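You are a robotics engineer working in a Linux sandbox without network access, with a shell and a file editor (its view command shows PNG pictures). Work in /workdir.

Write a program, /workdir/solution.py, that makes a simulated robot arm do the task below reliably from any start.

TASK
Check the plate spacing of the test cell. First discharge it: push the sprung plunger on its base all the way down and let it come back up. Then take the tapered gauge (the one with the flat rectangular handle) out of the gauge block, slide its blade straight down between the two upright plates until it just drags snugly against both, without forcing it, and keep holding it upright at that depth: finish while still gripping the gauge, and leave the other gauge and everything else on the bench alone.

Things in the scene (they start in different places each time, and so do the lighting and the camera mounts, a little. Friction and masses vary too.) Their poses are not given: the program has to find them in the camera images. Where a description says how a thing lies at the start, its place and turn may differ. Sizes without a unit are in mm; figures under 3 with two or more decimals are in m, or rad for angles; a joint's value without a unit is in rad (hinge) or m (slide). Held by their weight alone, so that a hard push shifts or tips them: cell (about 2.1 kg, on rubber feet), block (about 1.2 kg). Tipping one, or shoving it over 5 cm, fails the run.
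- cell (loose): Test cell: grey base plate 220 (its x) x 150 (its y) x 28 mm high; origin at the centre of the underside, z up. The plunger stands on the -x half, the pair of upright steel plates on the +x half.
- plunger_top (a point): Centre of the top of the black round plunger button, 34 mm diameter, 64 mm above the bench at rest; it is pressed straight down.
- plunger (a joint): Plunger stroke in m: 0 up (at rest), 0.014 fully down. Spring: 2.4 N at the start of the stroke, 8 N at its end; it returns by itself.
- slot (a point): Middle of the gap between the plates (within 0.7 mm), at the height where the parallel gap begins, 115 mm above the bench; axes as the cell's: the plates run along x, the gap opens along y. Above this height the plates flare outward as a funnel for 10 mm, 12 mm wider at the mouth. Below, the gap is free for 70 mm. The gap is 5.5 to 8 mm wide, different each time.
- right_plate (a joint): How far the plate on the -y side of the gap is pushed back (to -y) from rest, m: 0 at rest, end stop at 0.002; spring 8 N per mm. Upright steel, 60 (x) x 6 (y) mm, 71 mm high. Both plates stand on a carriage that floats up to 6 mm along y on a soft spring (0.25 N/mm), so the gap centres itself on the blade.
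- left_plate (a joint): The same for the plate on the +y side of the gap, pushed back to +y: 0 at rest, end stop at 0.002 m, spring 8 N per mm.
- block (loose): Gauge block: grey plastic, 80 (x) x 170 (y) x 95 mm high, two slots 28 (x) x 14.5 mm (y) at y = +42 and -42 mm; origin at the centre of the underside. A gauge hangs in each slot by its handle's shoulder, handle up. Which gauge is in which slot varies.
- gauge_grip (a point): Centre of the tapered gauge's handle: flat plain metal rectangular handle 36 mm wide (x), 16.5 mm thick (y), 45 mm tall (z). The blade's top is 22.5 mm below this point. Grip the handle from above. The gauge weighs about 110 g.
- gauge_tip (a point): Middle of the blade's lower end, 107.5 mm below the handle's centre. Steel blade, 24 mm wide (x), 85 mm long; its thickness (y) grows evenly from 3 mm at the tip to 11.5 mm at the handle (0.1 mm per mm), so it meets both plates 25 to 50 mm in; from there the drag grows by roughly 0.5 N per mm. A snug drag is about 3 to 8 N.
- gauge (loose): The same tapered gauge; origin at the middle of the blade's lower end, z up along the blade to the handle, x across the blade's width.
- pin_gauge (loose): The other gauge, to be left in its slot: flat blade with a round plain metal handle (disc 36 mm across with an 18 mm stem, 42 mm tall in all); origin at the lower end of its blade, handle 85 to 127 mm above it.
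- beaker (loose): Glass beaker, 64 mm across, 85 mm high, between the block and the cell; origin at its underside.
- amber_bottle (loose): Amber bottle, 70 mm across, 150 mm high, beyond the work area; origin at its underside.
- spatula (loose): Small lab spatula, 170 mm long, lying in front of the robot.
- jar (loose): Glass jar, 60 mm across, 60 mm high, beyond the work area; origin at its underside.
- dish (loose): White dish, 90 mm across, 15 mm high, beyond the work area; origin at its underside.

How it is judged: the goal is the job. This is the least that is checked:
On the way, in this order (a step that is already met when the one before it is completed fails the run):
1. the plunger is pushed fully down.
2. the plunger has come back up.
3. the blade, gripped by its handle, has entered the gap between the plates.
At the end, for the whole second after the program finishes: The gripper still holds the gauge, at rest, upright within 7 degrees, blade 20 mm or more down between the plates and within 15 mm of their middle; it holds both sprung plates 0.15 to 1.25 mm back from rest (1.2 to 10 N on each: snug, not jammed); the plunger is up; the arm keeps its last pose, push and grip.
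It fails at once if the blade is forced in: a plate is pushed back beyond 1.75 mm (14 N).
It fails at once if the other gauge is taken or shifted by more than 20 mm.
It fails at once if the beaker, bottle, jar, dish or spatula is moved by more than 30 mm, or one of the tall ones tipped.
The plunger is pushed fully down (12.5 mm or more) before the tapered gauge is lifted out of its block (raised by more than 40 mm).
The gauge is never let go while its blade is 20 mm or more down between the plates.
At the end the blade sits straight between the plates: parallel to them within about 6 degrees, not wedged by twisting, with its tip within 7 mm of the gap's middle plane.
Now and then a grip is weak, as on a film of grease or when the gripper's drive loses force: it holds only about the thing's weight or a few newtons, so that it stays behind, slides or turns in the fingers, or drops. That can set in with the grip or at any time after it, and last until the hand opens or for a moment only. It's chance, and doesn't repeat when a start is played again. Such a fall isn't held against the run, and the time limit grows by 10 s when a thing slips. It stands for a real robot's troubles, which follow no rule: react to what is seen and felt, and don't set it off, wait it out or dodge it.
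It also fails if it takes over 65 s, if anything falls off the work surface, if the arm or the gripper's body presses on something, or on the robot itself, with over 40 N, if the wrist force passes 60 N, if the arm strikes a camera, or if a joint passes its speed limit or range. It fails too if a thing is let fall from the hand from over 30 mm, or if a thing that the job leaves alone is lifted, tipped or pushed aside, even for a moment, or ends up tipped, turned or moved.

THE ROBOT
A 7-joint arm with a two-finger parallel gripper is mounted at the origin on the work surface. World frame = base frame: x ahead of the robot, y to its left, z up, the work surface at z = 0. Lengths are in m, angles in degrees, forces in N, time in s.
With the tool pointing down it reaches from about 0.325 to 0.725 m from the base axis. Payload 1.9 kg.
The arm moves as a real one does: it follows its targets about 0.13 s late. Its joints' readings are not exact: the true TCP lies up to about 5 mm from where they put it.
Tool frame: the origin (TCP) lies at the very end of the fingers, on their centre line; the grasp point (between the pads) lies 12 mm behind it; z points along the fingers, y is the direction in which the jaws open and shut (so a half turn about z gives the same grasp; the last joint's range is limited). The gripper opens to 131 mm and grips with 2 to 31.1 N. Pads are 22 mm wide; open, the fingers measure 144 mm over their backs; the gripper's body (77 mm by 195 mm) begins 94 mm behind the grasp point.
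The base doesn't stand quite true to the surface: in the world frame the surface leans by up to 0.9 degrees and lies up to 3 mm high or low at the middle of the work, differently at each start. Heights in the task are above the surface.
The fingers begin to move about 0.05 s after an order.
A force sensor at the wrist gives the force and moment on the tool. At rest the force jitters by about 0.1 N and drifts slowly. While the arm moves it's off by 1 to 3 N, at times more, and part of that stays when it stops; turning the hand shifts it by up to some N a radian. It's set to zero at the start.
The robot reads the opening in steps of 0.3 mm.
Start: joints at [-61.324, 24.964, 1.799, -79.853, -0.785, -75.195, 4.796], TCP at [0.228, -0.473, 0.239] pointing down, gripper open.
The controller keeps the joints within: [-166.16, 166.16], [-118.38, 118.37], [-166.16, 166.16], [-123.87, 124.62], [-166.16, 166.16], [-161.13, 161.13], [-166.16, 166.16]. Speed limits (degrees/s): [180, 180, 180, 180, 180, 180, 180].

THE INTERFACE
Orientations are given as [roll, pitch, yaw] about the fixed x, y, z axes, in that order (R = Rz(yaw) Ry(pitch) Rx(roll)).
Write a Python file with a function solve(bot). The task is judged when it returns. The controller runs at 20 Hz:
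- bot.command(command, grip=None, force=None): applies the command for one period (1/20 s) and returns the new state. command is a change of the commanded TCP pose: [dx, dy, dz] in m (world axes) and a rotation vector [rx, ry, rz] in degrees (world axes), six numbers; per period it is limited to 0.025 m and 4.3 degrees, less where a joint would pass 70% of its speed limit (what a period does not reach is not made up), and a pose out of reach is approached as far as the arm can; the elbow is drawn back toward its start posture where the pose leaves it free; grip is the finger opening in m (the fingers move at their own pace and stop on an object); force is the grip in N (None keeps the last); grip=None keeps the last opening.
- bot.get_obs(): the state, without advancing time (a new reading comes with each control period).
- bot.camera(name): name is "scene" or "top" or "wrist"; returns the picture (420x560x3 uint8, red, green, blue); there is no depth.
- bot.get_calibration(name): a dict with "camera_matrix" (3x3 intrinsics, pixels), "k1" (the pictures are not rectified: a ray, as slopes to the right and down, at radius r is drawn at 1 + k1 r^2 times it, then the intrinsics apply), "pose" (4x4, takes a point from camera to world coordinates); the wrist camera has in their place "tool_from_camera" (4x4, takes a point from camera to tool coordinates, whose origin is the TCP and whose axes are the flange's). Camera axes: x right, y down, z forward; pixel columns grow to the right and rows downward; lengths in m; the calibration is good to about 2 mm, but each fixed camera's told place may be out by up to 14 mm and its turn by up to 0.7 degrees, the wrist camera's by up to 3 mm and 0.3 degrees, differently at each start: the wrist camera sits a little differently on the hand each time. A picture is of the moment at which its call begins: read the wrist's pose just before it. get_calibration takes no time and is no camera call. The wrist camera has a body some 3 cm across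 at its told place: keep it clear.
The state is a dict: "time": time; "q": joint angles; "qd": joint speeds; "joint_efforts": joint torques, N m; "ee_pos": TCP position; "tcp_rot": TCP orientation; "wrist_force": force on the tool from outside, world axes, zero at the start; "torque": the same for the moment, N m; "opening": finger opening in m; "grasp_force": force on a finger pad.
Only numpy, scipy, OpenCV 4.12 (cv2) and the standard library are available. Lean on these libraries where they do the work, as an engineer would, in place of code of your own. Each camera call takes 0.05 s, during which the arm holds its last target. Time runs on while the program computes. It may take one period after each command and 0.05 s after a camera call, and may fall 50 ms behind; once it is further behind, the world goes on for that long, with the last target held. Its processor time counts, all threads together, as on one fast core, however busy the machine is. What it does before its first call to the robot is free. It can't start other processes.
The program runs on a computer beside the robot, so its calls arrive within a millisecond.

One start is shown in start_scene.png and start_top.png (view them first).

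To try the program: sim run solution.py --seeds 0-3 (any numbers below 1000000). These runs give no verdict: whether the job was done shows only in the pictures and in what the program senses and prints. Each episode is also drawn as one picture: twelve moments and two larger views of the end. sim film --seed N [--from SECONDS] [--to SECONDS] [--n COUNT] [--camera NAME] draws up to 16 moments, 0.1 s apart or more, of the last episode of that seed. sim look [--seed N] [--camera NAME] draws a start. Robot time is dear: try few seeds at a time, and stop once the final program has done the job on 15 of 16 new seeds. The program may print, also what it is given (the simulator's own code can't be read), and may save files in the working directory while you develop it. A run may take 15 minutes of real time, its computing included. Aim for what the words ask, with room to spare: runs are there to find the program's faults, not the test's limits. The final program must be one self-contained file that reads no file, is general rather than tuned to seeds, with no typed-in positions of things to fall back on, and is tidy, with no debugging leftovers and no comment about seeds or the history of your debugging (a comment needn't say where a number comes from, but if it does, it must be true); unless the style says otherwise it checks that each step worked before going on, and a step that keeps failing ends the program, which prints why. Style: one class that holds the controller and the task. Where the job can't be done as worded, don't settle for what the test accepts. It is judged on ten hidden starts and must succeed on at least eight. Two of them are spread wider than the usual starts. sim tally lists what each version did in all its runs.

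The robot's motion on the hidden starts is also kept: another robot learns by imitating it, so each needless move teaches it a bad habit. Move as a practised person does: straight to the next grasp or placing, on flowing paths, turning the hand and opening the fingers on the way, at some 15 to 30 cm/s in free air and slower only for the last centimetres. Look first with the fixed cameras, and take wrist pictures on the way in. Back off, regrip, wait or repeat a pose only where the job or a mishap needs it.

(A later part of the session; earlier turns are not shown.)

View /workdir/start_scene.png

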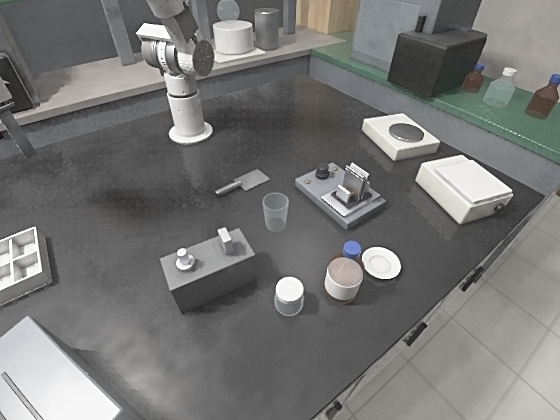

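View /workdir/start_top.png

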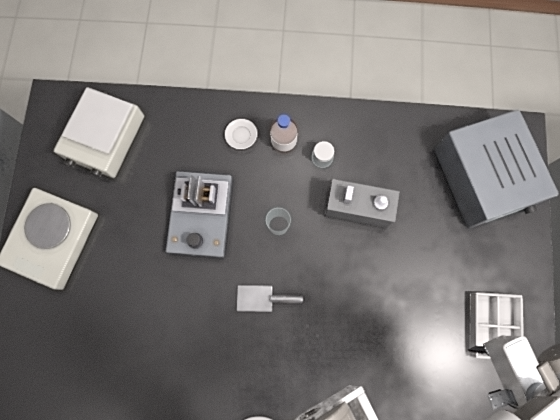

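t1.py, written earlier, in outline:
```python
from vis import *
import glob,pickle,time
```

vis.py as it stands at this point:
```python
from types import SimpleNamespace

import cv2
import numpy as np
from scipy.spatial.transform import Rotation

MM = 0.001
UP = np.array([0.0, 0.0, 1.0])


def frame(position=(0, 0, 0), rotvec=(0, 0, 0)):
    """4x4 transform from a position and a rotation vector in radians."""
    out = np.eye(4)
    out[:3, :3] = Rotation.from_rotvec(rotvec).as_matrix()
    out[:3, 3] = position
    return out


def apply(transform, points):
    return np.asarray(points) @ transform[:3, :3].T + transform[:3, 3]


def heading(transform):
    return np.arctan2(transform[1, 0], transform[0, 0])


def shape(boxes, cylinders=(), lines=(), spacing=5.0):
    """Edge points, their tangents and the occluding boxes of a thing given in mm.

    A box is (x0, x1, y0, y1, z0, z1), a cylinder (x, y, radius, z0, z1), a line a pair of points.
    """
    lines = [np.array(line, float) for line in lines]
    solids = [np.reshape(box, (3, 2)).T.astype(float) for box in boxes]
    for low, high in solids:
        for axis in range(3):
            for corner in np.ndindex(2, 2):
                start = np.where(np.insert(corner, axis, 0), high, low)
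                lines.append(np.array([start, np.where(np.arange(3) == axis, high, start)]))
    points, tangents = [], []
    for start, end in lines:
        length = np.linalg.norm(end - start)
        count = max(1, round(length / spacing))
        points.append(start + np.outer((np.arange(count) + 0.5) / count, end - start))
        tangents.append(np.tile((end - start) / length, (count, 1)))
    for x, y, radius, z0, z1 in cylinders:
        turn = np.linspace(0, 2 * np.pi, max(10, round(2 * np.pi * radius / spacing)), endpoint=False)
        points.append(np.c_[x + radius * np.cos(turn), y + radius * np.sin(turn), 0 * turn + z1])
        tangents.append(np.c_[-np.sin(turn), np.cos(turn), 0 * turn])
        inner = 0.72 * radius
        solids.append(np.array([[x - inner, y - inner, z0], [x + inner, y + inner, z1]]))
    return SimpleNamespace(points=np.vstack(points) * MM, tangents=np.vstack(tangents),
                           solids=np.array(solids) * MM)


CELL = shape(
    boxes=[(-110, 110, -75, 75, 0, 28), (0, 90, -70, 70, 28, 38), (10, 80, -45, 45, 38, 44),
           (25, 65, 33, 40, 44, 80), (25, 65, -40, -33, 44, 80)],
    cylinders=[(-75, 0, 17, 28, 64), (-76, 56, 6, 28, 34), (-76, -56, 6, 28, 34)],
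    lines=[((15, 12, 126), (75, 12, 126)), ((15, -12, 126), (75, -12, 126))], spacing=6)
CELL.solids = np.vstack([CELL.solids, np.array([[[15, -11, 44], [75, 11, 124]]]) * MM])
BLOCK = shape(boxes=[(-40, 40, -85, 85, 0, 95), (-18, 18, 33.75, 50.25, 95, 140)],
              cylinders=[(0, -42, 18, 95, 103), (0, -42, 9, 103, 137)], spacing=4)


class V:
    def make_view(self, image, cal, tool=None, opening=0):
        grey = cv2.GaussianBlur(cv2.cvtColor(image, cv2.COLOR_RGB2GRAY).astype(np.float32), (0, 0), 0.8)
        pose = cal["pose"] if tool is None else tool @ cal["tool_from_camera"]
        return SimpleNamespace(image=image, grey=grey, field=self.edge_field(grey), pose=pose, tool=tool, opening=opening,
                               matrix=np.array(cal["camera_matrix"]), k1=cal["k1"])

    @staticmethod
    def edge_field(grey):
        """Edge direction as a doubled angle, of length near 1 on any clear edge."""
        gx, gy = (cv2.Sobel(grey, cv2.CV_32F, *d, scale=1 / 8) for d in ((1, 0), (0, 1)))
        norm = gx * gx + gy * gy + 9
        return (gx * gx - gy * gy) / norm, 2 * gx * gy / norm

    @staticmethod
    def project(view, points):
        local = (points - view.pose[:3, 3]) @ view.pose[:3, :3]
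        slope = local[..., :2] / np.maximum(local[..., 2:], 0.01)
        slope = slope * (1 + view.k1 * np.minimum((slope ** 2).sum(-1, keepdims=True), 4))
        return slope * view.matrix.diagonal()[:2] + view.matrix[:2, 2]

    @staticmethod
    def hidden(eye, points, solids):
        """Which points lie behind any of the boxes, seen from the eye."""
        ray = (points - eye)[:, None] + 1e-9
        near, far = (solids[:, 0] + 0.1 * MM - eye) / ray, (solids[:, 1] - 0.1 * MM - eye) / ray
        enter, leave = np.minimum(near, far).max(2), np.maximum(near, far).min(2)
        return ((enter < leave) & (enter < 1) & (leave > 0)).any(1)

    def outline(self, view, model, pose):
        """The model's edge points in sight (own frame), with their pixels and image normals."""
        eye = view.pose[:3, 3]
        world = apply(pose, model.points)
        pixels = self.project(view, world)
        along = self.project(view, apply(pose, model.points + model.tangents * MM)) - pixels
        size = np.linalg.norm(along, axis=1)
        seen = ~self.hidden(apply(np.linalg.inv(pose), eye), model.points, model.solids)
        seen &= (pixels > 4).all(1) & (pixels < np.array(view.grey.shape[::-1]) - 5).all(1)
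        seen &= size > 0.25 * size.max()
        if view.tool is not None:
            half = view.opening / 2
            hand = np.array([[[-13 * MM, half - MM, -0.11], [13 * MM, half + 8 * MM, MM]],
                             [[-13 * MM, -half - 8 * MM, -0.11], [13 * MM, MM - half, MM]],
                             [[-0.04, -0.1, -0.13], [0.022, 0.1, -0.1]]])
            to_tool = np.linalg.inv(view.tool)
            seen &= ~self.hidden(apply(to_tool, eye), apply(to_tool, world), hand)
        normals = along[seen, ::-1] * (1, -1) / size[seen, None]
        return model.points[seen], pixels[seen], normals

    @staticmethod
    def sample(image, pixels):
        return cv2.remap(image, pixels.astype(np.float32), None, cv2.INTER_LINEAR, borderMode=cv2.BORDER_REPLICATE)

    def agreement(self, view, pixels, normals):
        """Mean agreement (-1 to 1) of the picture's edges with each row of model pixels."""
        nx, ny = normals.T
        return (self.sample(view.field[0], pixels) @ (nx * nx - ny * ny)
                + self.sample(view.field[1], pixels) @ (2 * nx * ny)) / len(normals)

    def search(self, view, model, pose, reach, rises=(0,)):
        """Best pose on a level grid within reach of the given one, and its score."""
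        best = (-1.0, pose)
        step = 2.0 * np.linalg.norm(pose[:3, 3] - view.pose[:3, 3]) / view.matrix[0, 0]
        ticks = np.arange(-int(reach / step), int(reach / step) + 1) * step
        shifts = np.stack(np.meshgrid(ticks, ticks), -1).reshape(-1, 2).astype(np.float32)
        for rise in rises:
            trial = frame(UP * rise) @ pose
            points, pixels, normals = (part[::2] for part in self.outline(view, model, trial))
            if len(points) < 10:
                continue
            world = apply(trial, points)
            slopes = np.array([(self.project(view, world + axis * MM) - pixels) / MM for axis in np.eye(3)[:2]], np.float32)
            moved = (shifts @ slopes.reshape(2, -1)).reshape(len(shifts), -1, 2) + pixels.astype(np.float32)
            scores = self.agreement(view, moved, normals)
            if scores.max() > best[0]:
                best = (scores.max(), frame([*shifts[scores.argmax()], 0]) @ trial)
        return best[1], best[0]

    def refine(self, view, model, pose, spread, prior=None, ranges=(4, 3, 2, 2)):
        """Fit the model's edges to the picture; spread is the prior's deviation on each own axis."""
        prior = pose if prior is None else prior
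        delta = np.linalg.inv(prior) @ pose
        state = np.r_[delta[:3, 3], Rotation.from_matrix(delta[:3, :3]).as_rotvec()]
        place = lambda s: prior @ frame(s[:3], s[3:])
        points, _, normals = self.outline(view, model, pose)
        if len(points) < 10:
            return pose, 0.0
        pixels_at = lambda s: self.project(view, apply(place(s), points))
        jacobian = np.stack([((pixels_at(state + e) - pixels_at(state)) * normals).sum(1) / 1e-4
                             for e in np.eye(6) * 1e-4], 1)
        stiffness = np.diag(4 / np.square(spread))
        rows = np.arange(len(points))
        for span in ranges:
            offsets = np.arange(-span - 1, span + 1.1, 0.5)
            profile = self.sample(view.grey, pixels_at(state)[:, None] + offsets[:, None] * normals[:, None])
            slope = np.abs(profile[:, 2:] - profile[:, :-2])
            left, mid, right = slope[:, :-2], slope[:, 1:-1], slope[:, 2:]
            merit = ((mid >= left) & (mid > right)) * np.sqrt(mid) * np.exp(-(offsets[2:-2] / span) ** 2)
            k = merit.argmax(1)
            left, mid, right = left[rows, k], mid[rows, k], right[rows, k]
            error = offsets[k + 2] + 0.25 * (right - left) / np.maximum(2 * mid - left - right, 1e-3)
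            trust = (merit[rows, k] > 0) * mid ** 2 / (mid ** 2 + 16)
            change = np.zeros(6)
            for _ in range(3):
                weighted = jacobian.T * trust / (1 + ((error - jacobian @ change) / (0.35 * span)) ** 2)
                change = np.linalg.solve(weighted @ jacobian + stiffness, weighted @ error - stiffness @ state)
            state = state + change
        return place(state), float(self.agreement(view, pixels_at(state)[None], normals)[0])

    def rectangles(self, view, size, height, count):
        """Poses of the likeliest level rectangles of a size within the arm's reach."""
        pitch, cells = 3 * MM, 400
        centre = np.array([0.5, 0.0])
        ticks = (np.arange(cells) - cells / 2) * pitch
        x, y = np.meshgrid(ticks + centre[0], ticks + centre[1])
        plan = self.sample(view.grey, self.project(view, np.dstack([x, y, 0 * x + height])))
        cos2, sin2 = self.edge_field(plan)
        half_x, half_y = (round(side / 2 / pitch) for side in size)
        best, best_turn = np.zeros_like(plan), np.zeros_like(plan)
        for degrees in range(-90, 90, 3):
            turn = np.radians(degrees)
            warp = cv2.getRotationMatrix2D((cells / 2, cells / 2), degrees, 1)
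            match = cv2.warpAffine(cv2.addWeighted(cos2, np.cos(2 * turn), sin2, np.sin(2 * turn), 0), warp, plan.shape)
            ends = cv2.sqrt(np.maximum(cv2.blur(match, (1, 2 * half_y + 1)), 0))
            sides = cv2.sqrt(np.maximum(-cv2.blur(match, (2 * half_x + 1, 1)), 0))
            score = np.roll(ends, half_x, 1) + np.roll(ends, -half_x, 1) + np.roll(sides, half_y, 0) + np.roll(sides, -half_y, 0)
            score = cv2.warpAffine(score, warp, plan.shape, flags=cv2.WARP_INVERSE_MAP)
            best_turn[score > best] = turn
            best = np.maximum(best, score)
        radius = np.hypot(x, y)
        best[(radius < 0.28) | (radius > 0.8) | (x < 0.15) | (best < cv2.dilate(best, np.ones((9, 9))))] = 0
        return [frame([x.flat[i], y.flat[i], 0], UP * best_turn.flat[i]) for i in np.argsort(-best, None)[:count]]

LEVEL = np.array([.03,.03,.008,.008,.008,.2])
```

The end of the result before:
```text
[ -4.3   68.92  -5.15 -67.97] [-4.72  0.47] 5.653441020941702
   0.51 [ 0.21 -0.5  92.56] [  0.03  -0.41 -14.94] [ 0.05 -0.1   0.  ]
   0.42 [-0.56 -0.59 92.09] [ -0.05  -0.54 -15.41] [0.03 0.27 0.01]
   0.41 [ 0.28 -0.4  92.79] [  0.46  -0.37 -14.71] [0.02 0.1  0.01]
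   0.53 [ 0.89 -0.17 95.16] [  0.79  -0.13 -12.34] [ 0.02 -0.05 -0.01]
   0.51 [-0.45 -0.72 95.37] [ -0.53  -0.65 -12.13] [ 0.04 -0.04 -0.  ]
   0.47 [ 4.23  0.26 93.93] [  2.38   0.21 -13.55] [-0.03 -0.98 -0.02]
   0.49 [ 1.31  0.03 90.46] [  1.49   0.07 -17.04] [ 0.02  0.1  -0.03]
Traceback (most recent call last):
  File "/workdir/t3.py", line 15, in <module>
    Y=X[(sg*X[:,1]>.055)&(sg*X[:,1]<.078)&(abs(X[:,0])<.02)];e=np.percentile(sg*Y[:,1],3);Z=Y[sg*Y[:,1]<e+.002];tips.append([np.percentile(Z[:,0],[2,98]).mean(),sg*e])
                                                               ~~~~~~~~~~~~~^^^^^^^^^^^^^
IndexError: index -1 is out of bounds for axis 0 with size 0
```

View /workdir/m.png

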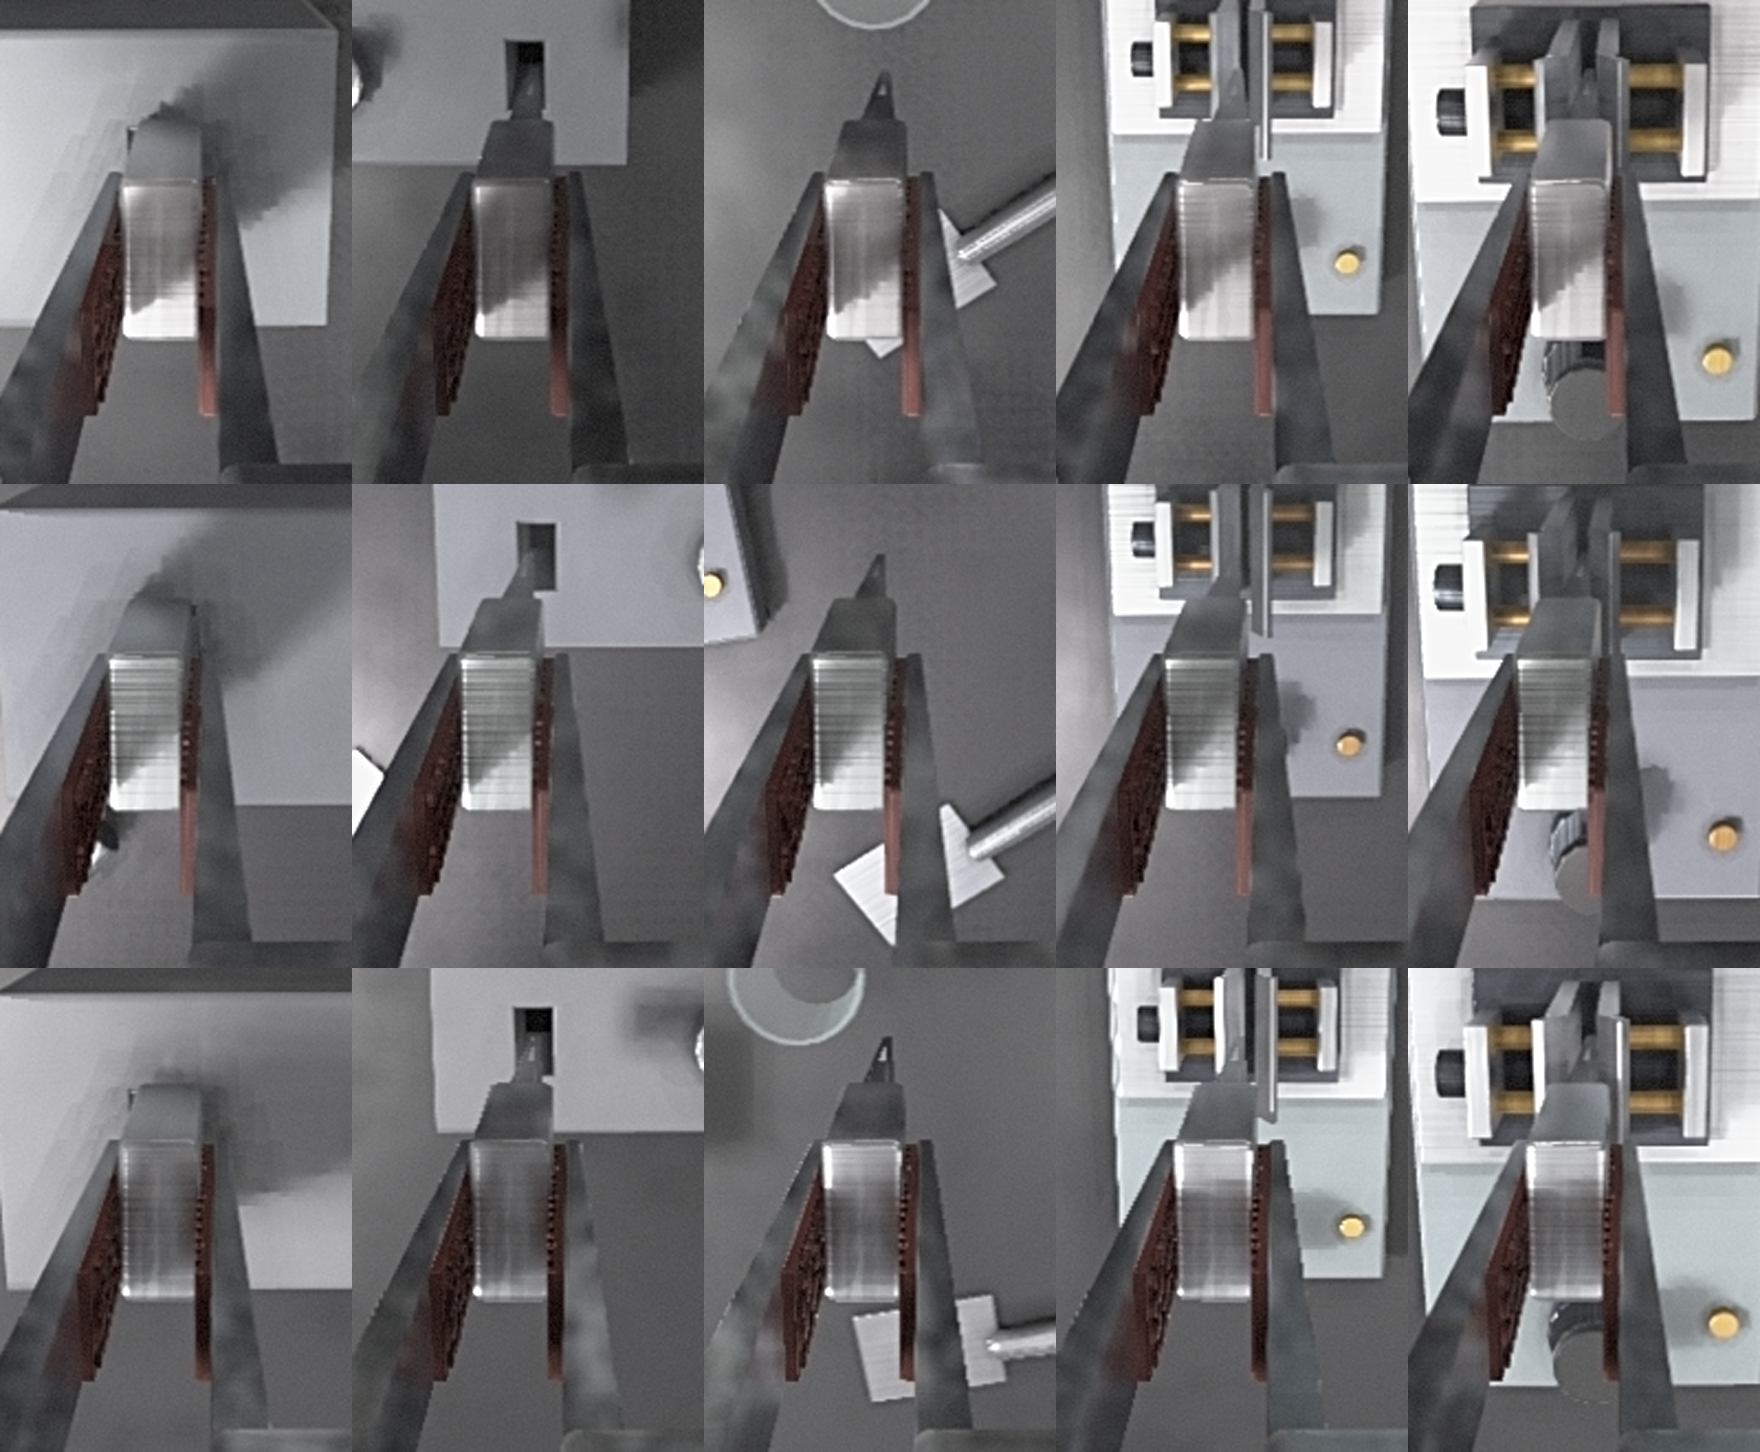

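```bash
cd /workdir; python3 -c "
import cv2,numpy as np,pickle,glob
T=[];U=[]
for f in sorted(glob.glob('data/r_*')):
    l,p=pickle.load(open(f,'rb'));im=p[0][3];T.append(im[...,::-1]);x=im.astype(float);U.append(np.dstack([np.clip((x[...,0]-x[...,1])*8,0,255).astype(np.uint8)]*3))
cv2.imwrite('m.png',np.vstack([np.hstack(T),np.hstack(U)]))"
```

View /workdir/m.png

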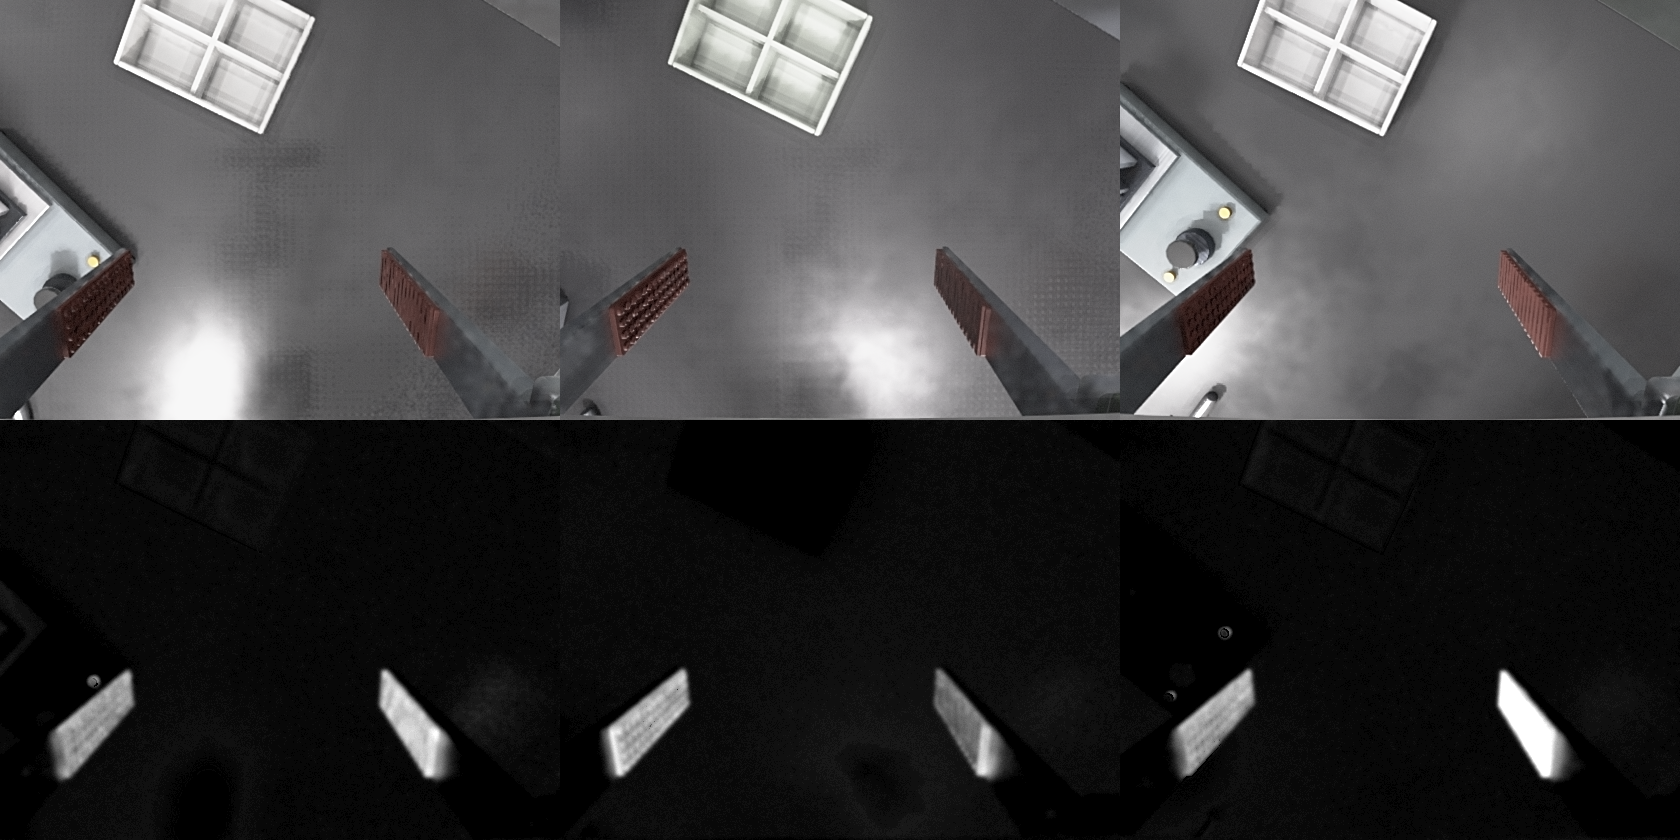

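```bash
cd /workdir; cat > t4.py <<'E'
from t1 import *
np.set_printoptions(precision=2,suppress=True,linewidth=200)
def toolT(o):
    T=np.eye(4);T[:3,:3]=Rotation.from_euler('xyz',o['tcp_rot'],degrees=True).as_matrix();T[:3,3]=o['ee_pos'];return T
G=shape([(-18,18,-8.25,8.25,85,130)],lines=[((x,s*1.5,0),(x,s*5.75,85)) for x in(-12,12) for s in(-1,1)]+[((x,-1.5,0),(x,1.5,0)) for x in(-12,12)],spacing=1.5)
G.solids=np.vstack([G.solids,np.array([[[-12,-1.5,0],[12,1.5,85]]])*MM])
for f in sorted(glob.glob('data/r_*')):
    l,P=pickle.load(open(f,'rb'));n,o,c,im=P[0];h=o['opening']*500
    M=shape([(-18,18,-8.25,8.25,85,130)],lines=[L for s in(-1,1) for L in(((-9,s*h,-1),(9,s*h,-1)),((-10,s*h,-2),(-11,s*h,-60)),((10,s*(h+2.5),-2),(11,s*(h+2.5),-45)))],spacing=2)
    k=M.points[:,2]<.01;M.points=M.points[k];M.tangents=M.tangents[k]
    red=np.dstack([cv2.subtract(im[...,0],im[...,1]).clip(0,60)*4]*3)
    w=v.make_view(red,{**c,'pose':c['tool_from_camera']});p,s=v.search(w,M,np.eye(4),.007);p,s=v.refine(w,M,p,[.01,.01,.01,1e-4,1e-4,.005]);print(s,p[:3,3]*1e3)
    tiles.append(draw(w,M,p,1.1,205)[:451,:451]);tiles[-1]=cv2.resize(tiles[-1],(453,453))
    c=dict(c);c['tool_from_camera']=np.linalg.inv(p)@c['tool_from_camera']
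    for i in(8,9,10,11,12,13,14):
        n,o,_,im=P[i];T=toolT(o);w=v.make_view(im,c,T,o['opening']+.003)
        h=frame([0,0,.094],[np.pi,0,0])
        p,s=v.refine(w,G,T@h,[.005,.002,.005,.005,.03,.01],ranges=(6,4,3,2,2));q=np.linalg.inv(T)@p
        print('  ',round(s,2),q[:3,3]*1e3,apply(q,[0,0,.1075])*1e3,Rotation.from_matrix((np.linalg.inv(h)@q)[:3,:3]).as_rotvec(degrees=True))
        if i in(8,11,14):tiles.append(draw(w,G,p,3,75))
cv2.imwrite('m.png',np.vstack([np.hstack(tiles[i*4:i*4+4]) for i in range(3)]))
E
OMP_NUM_THREADS=1 OPENBLAS_NUM_THREADS=1 python3 t4.py
```

View /workdir/m.png

```text
0.9367571186604428 [-2.72  0.08 -2.71]
   0.49 [-0.35 -0.18 94.71] [  0.12  -0.11 -12.79] [ 0.04  0.25 -0.23]
   0.69 [  1.96  -0.34 107.04] [-1.33 -0.1  -0.41] [ 0.13 -1.76  0.01]
   0.59 [ -0.05  -0.03 103.17] [-0.77  0.22 -4.32] [ 0.13 -0.38  0.12]
   0.53 [  0.82   0.17 100.76] [-1.01  0.4  -6.72] [ 0.13 -0.97  0.12]
   0.62 [  0.25  -0.51 104.59] [-2.45 -0.25 -2.87] [ 0.14 -1.44  0.03]
   0.68 [  0.39  -0.59 106.46] [-2.32 -0.36 -1.01] [ 0.12 -1.44  0.03]
   0.45 [ 0.5   0.36 91.71] [  0.21   0.43 -15.79] [ 0.04 -0.16 -0.13]
0.9203420579393151 [-2.7  -2.65 -1.8 ]
   0.49 [-0.04 -0.89 97.  ] [ -1.21  -0.97 -10.49] [-0.04 -0.62 -0.07]
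   0.36 [-0.62  0.66 92.26] [  0.03   0.75 -15.23] [ 0.05  0.35 -0.13]
   0.44 [ 0.74 -0.7  96.18] [ -0.79  -0.76 -11.31] [-0.03 -0.81  0.05]
   0.44 [ 2.49 -0.02 93.36] [  0.49  -0.22 -14.12] [-0.11 -1.07 -0.01]
   0.38 [ 1.96 -0.03 93.27] [  0.43  -0.23 -14.22] [-0.1  -0.82 -0.04]
   0.45 [ 0.05 -0.63 94.46] [ -0.35  -0.67 -13.04] [-0.02 -0.21 -0.05]
   0.38 [ 1.82  0.41 91.67] [  0.9    0.45 -15.83] [ 0.02 -0.49 -0.11]
0.936326481052927 [-3.3  -0.33 -1.23]
   0.44 [ 1.55 -0.06 97.39] [ -0.     0.22 -10.1 ] [ 0.15 -0.83  0.11]
   0.3 [-0.99  0.14 92.63] [  0.63   0.29 -14.86] [ 0.08  0.86 -0.12]
   0.39 [ 0.1   0.1  94.43] [  0.39   0.29 -13.07] [0.1  0.15 0.04]
   0.44 [ -1.13   0.02 100.52] [-1.52  0.11 -6.98] [ 0.05 -0.21  0.14]
   0.5 [  1.26  -0.17 100.11] [-1.07  0.03 -7.37] [ 0.11 -1.24  0.11]
   0.47 [ 0.09 -0.13 97.39] [ -0.53  -0.12 -10.11] [ 0.   -0.33 -0.07]
   0.41 [-1.11 -0.3  96.91] [ -0.64  -0.37 -10.59] [-0.04  0.25 -0.09]
```

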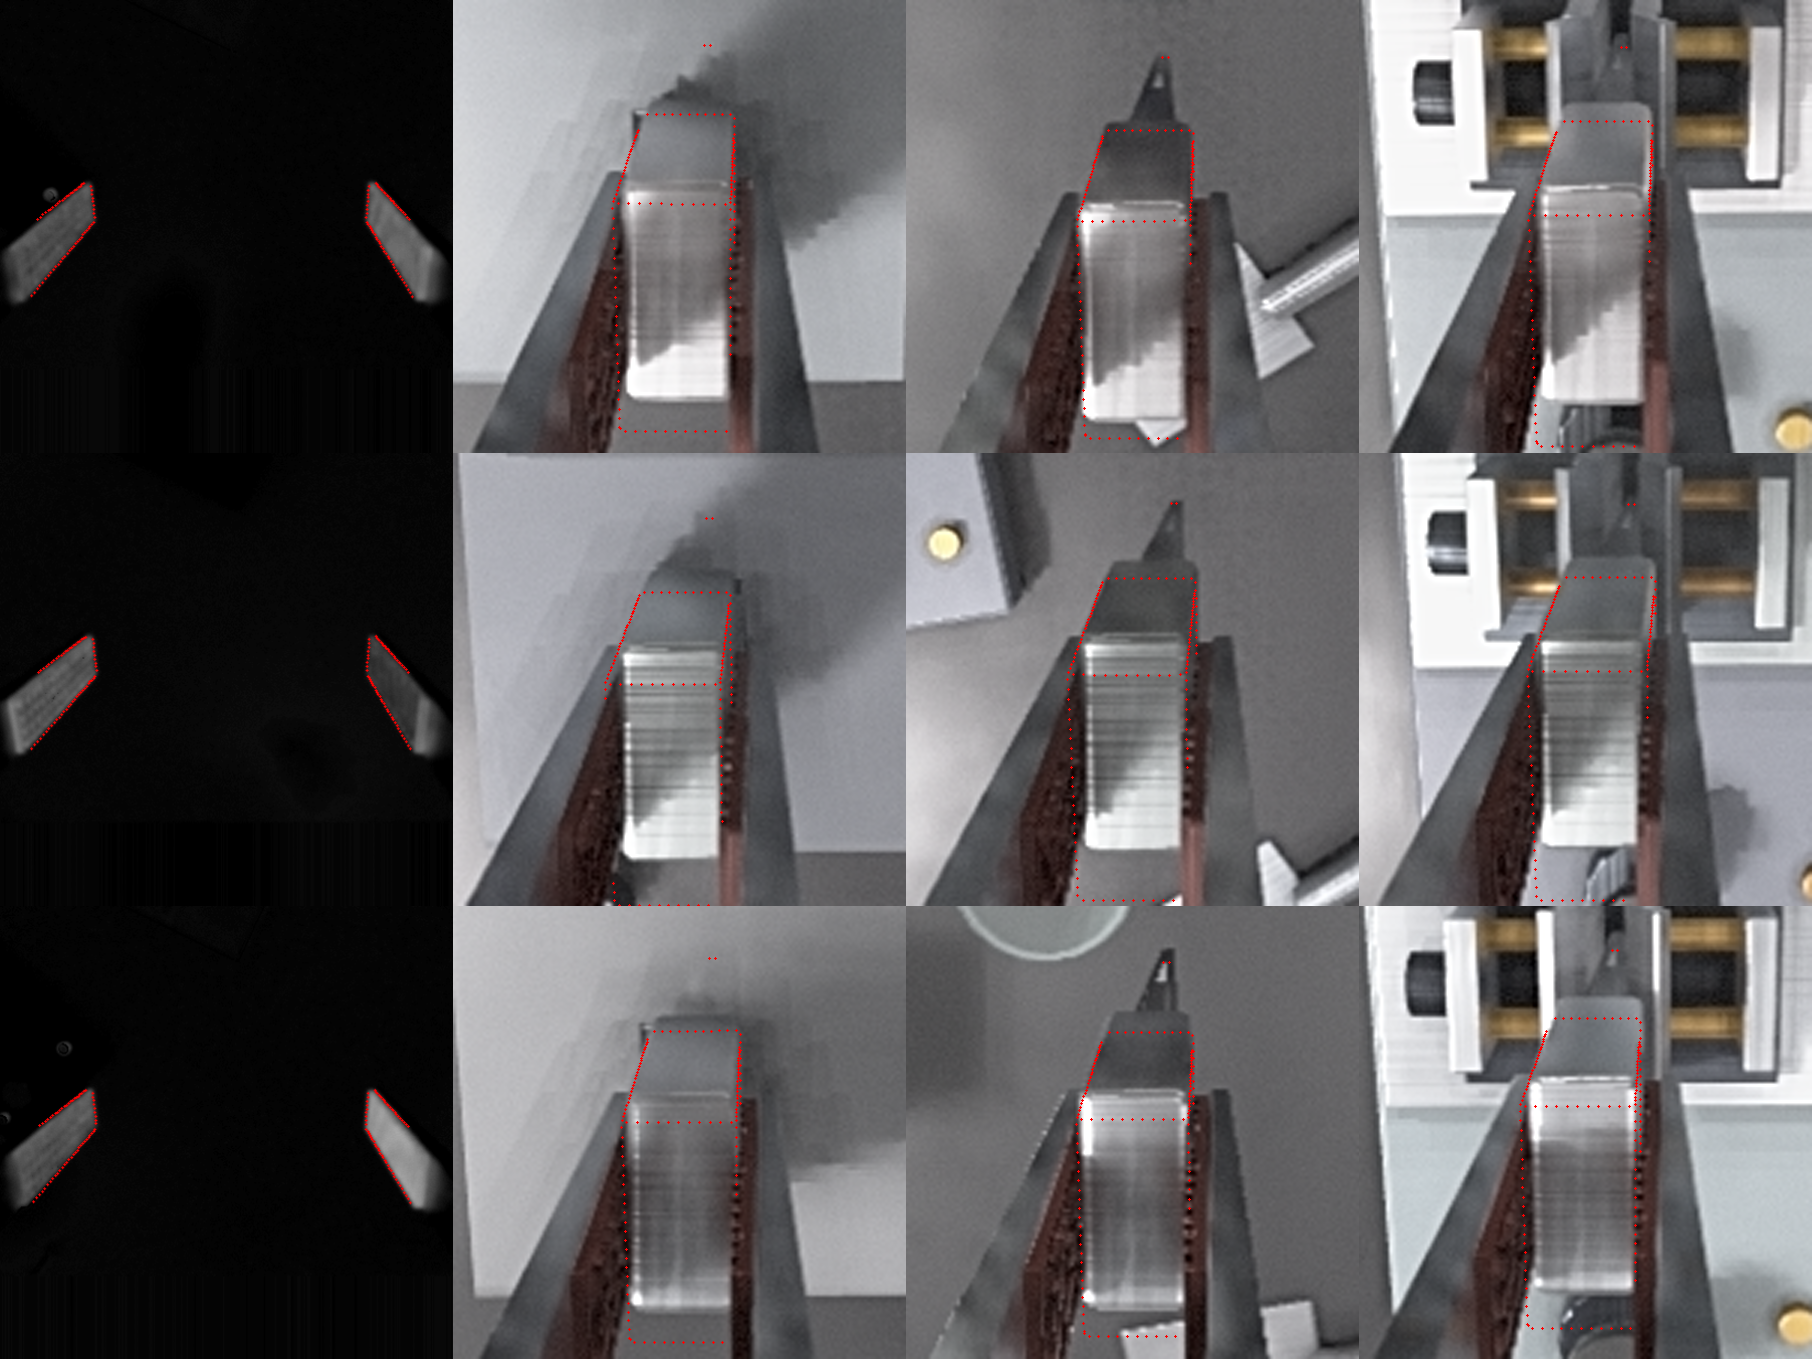

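```bash
cd /workdir; cat > t5.py <<'E'
from t1 import *
np.set_printoptions(precision=2,suppress=True,linewidth=200)
exec(open('t4.py').read().split('G=shape')[0].split('linewidth=200)')[1])
cross=[((x,-7,z),(x,7,z)) for x in(-18,18) for z in(85,130)]
G=shape([(-18,18,-8.25,8.25,85,130)],lines=[((x,s*1.5,0),(x,s*5.75,85)) for x in(-12,12) for s in(-1,1)]+[((x,-1.5,0),(x,1.5,0)) for x in(-12,12)]*2+cross*2,spacing=3)
G.solids=np.vstack([G.solids,np.array([[[-12,-1.5,0],[12,1.5,85]]])*MM])
import re,vis
exec(open('vis.py').read().replace('0.25 * size.max()','0.08 * size.max()'));v=V()
import t1;t1.v=v
def srch(w,m,poses,shifts):
    out=[]
    for p in poses:
        pts,px,n=v.outline(w,m,p);W=apply(p,pts)[None]+shifts[:,None]
        sc=v.agreement(w,v.project(w,W),n);k=sc.argmax();out.append((sc[k],frame(shifts[k])@p))
    return out
for f in sorted(glob.glob('data/r_*')):
    l,P=pickle.load(open(f,'rb'));n,o,c,im=P[0];h=o['opening']*500
    M=shape([(-18,18,-8.25,8.25,85,130)],lines=[L for s in(-1,1) for L in(((-9,s*h,-1),(9,s*h,-1)),((-10,s*h,-2),(-11,s*h,-60)),((10,s*(h+2.5),-2),(11,s*(h+2.5),-45)))],spacing=2)
    k=M.points[:,2]<.01;M.points=M.points[k];M.tangents=M.tangents[k]
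    red=np.dstack([cv2.subtract(im[...,0],im[...,1]).clip(0,60)*4]*3)
    w=v.make_view(red,{**c,'pose':c['tool_from_camera']});p,s=v.search(w,M,np.eye(4),.007);p,s=v.refine(w,M,p,[.01,.01,.01,1e-4,1e-4,.005]);p[2,3]=0
    c=dict(c);c['tool_from_camera']=np.linalg.inv(p)@c['tool_from_camera'];print()
    for i in(8,9,10,11,12,13,14):
        n,o,_,im=P[i];T=toolT(o);w=v.make_view(im,c,T,o['opening']+.003)
        h=frame([0,0,.094],[np.pi,0,0]);t=time.process_time()
        sh=np.array([[x,0,z] for x in np.arange(-8,8.1,.8) for z in np.arange(-14,40,1.5)])*MM@T[:3,:3].T
        r=srch(w,G,[T@frame([0,0,-.015],[0,np.radians(a),0])@frame([0,0,.015])@h for a in(-8,-4,0,4,8)],sh);t=time.process_time()-t
        p,s=v.refine(w,G,r[2][1],[.005,.001,.005,.003,.03,.005],ranges=(2,2,2));q=np.linalg.inv(T)@p
        print('  %.3f'%t,np.array([a[0] for a in r]),np.array([(np.linalg.inv(T)@a[1])[2,3]*1e3 for a in r]).round(),round(s,2),q[:3,3]*1e3,apply(q,[0,0,.1075])*1e3,Rotation.from_matrix((np.linalg.inv(h)@q)[:3,:3]).as_rotvec(degrees=True)[1].round(1))
        if i in(8,10,11,14):tiles.append(draw(w,G,p,3,75))
cv2.imwrite('m.png',np.vstack([np.hstack(tiles[i*4:i*4+4]) for i in range(3)]))
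E
OMP_NUM_THREADS=1 OPENBLAS_NUM_THREADS=1 python3 t5.py
```

View /workdir/m.png

```text

  0.096 [0.36 0.42 0.49 0.4  0.32] [ 98. 102. 104. 105. 104.] 0.5 [ -3.84  -0.26 107.19] [-3.56 -0.33 -0.31] 0.1
  0.087 [0.42 0.4  0.48 0.42 0.37] [103.  99. 102. 101. 100.] 0.47 [  0.04   0.11 102.31] [-0.13  0.15 -5.19] -0.1
  0.093 [0.45 0.5  0.65 0.55 0.46] [103. 104. 104. 105. 112.] 0.64 [ -0.92   0.16 102.64] [-0.34  0.19 -4.86] 0.3
  0.071 [0.47 0.55 0.72 0.61 0.46] [103. 102. 104. 105. 106.] 0.74 [  0.1   -0.28 103.96] [-0.65 -0.03 -3.53] -0.4
  0.074 [0.46 0.6  0.73 0.58 0.44] [101. 102.  99. 105. 112.] 0.74 [  0.98  -0.35 100.83] [ 0.36 -0.29 -6.66] -0.3
  0.077 [0.41 0.48 0.61 0.54 0.48] [103. 102. 100. 104. 106.] 0.64 [  1.27  -0.27 100.56] [ 0.45 -0.13 -6.94] -0.4
  0.071 [0.49 0.51 0.62 0.55 0.58] [104. 102. 102. 104. 106.] 0.63 [  0.6    0.27 100.11] [ 0.56  0.43 -7.39] -0.0

  0.077 [0.33 0.39 0.43 0.42 0.35] [ 98. 102. 104. 105. 104.] 0.52 [  1.63  -0.63 107.93] [-0.64 -0.62  0.45] -1.2
  0.073 [0.42 0.48 0.54 0.44 0.39] [101. 104. 106. 105. 107.] 0.53 [  1.92   0.02 107.38] [-0.32 -0.03 -0.1 ] -1.2
  0.074 [0.41 0.52 0.7  0.51 0.39] [101.  99. 105. 105. 104.] 0.72 [  0.74  -0.28 107.86] [-0.64 -0.48  0.37] -0.7
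  0.068 [0.46 0.56 0.78 0.52 0.42] [104. 102. 106. 111. 104.] 0.76 [  0.87  -0.1  107.63] [-0.55 -0.22  0.14] -0.8
  0.068 [0.46 0.59 0.72 0.49 0.44] [101. 101. 106. 110. 104.] 0.66 [  1.18  -0.15 107.97] [-0.66 -0.3   0.48] -1.0
  0.074 [0.46 0.45 0.63 0.53 0.46] [101. 104. 106. 105. 104.] 0.61 [  1.48  -0.33 108.62] [-0.92 -0.53  1.15] -1.3
  0.073 [0.42 0.4  0.57 0.55 0.49] [115. 102. 106. 111. 106.] 0.61 [  1.8  -0.1 108.3] [-0.77 -0.19  0.84] -1.4

  0.068 [0.38 0.39 0.41 0.33 0.27] [101. 104. 106. 102. 112.] 0.45 [ -2.86  -0.28 109.07] [-2.06 -0.34  1.57] 0.4
  0.067 [0.41 0.37 0.46 0.35 0.29] [103. 105. 106. 110. 118.] 0.46 [  1.25   0.25 104.09] [ 1.37  0.28 -3.41] 0.1
  0.045 [0.45 0.54 0.67 0.46 0.38] [103. 105. 106. 104. 116.] 0.67 [  1.23   0.22 104.3 ] [ 1.3   0.23 -3.2 ] 0.0
  0.059 [0.49 0.51 0.73 0.55 0.42] [103. 105. 104. 117. 115.] 0.71 [  2.18   0.25 102.8 ] [ 0.93  0.25 -4.69] -0.7
  0.066 [0.45 0.54 0.72 0.6  0.49] [103. 107. 104. 116. 115.] 0.71 [  1.25  -0.09 106.92] [-0.27 -0.17 -0.57] -0.8
  0.065 [0.48 0.54 0.7  0.57 0.56] [103. 105. 106. 105. 106.] 0.7 [  1.6    0.27 104.1 ] [ 1.3   0.19 -3.4 ] -0.2
  0.048 [0.44 0.48 0.68 0.55 0.54] [104. 107. 105. 101. 103.] 0.68 [  1.51   0.11 104.  ] [ 1.18  0.08 -3.5 ] -0.2
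```

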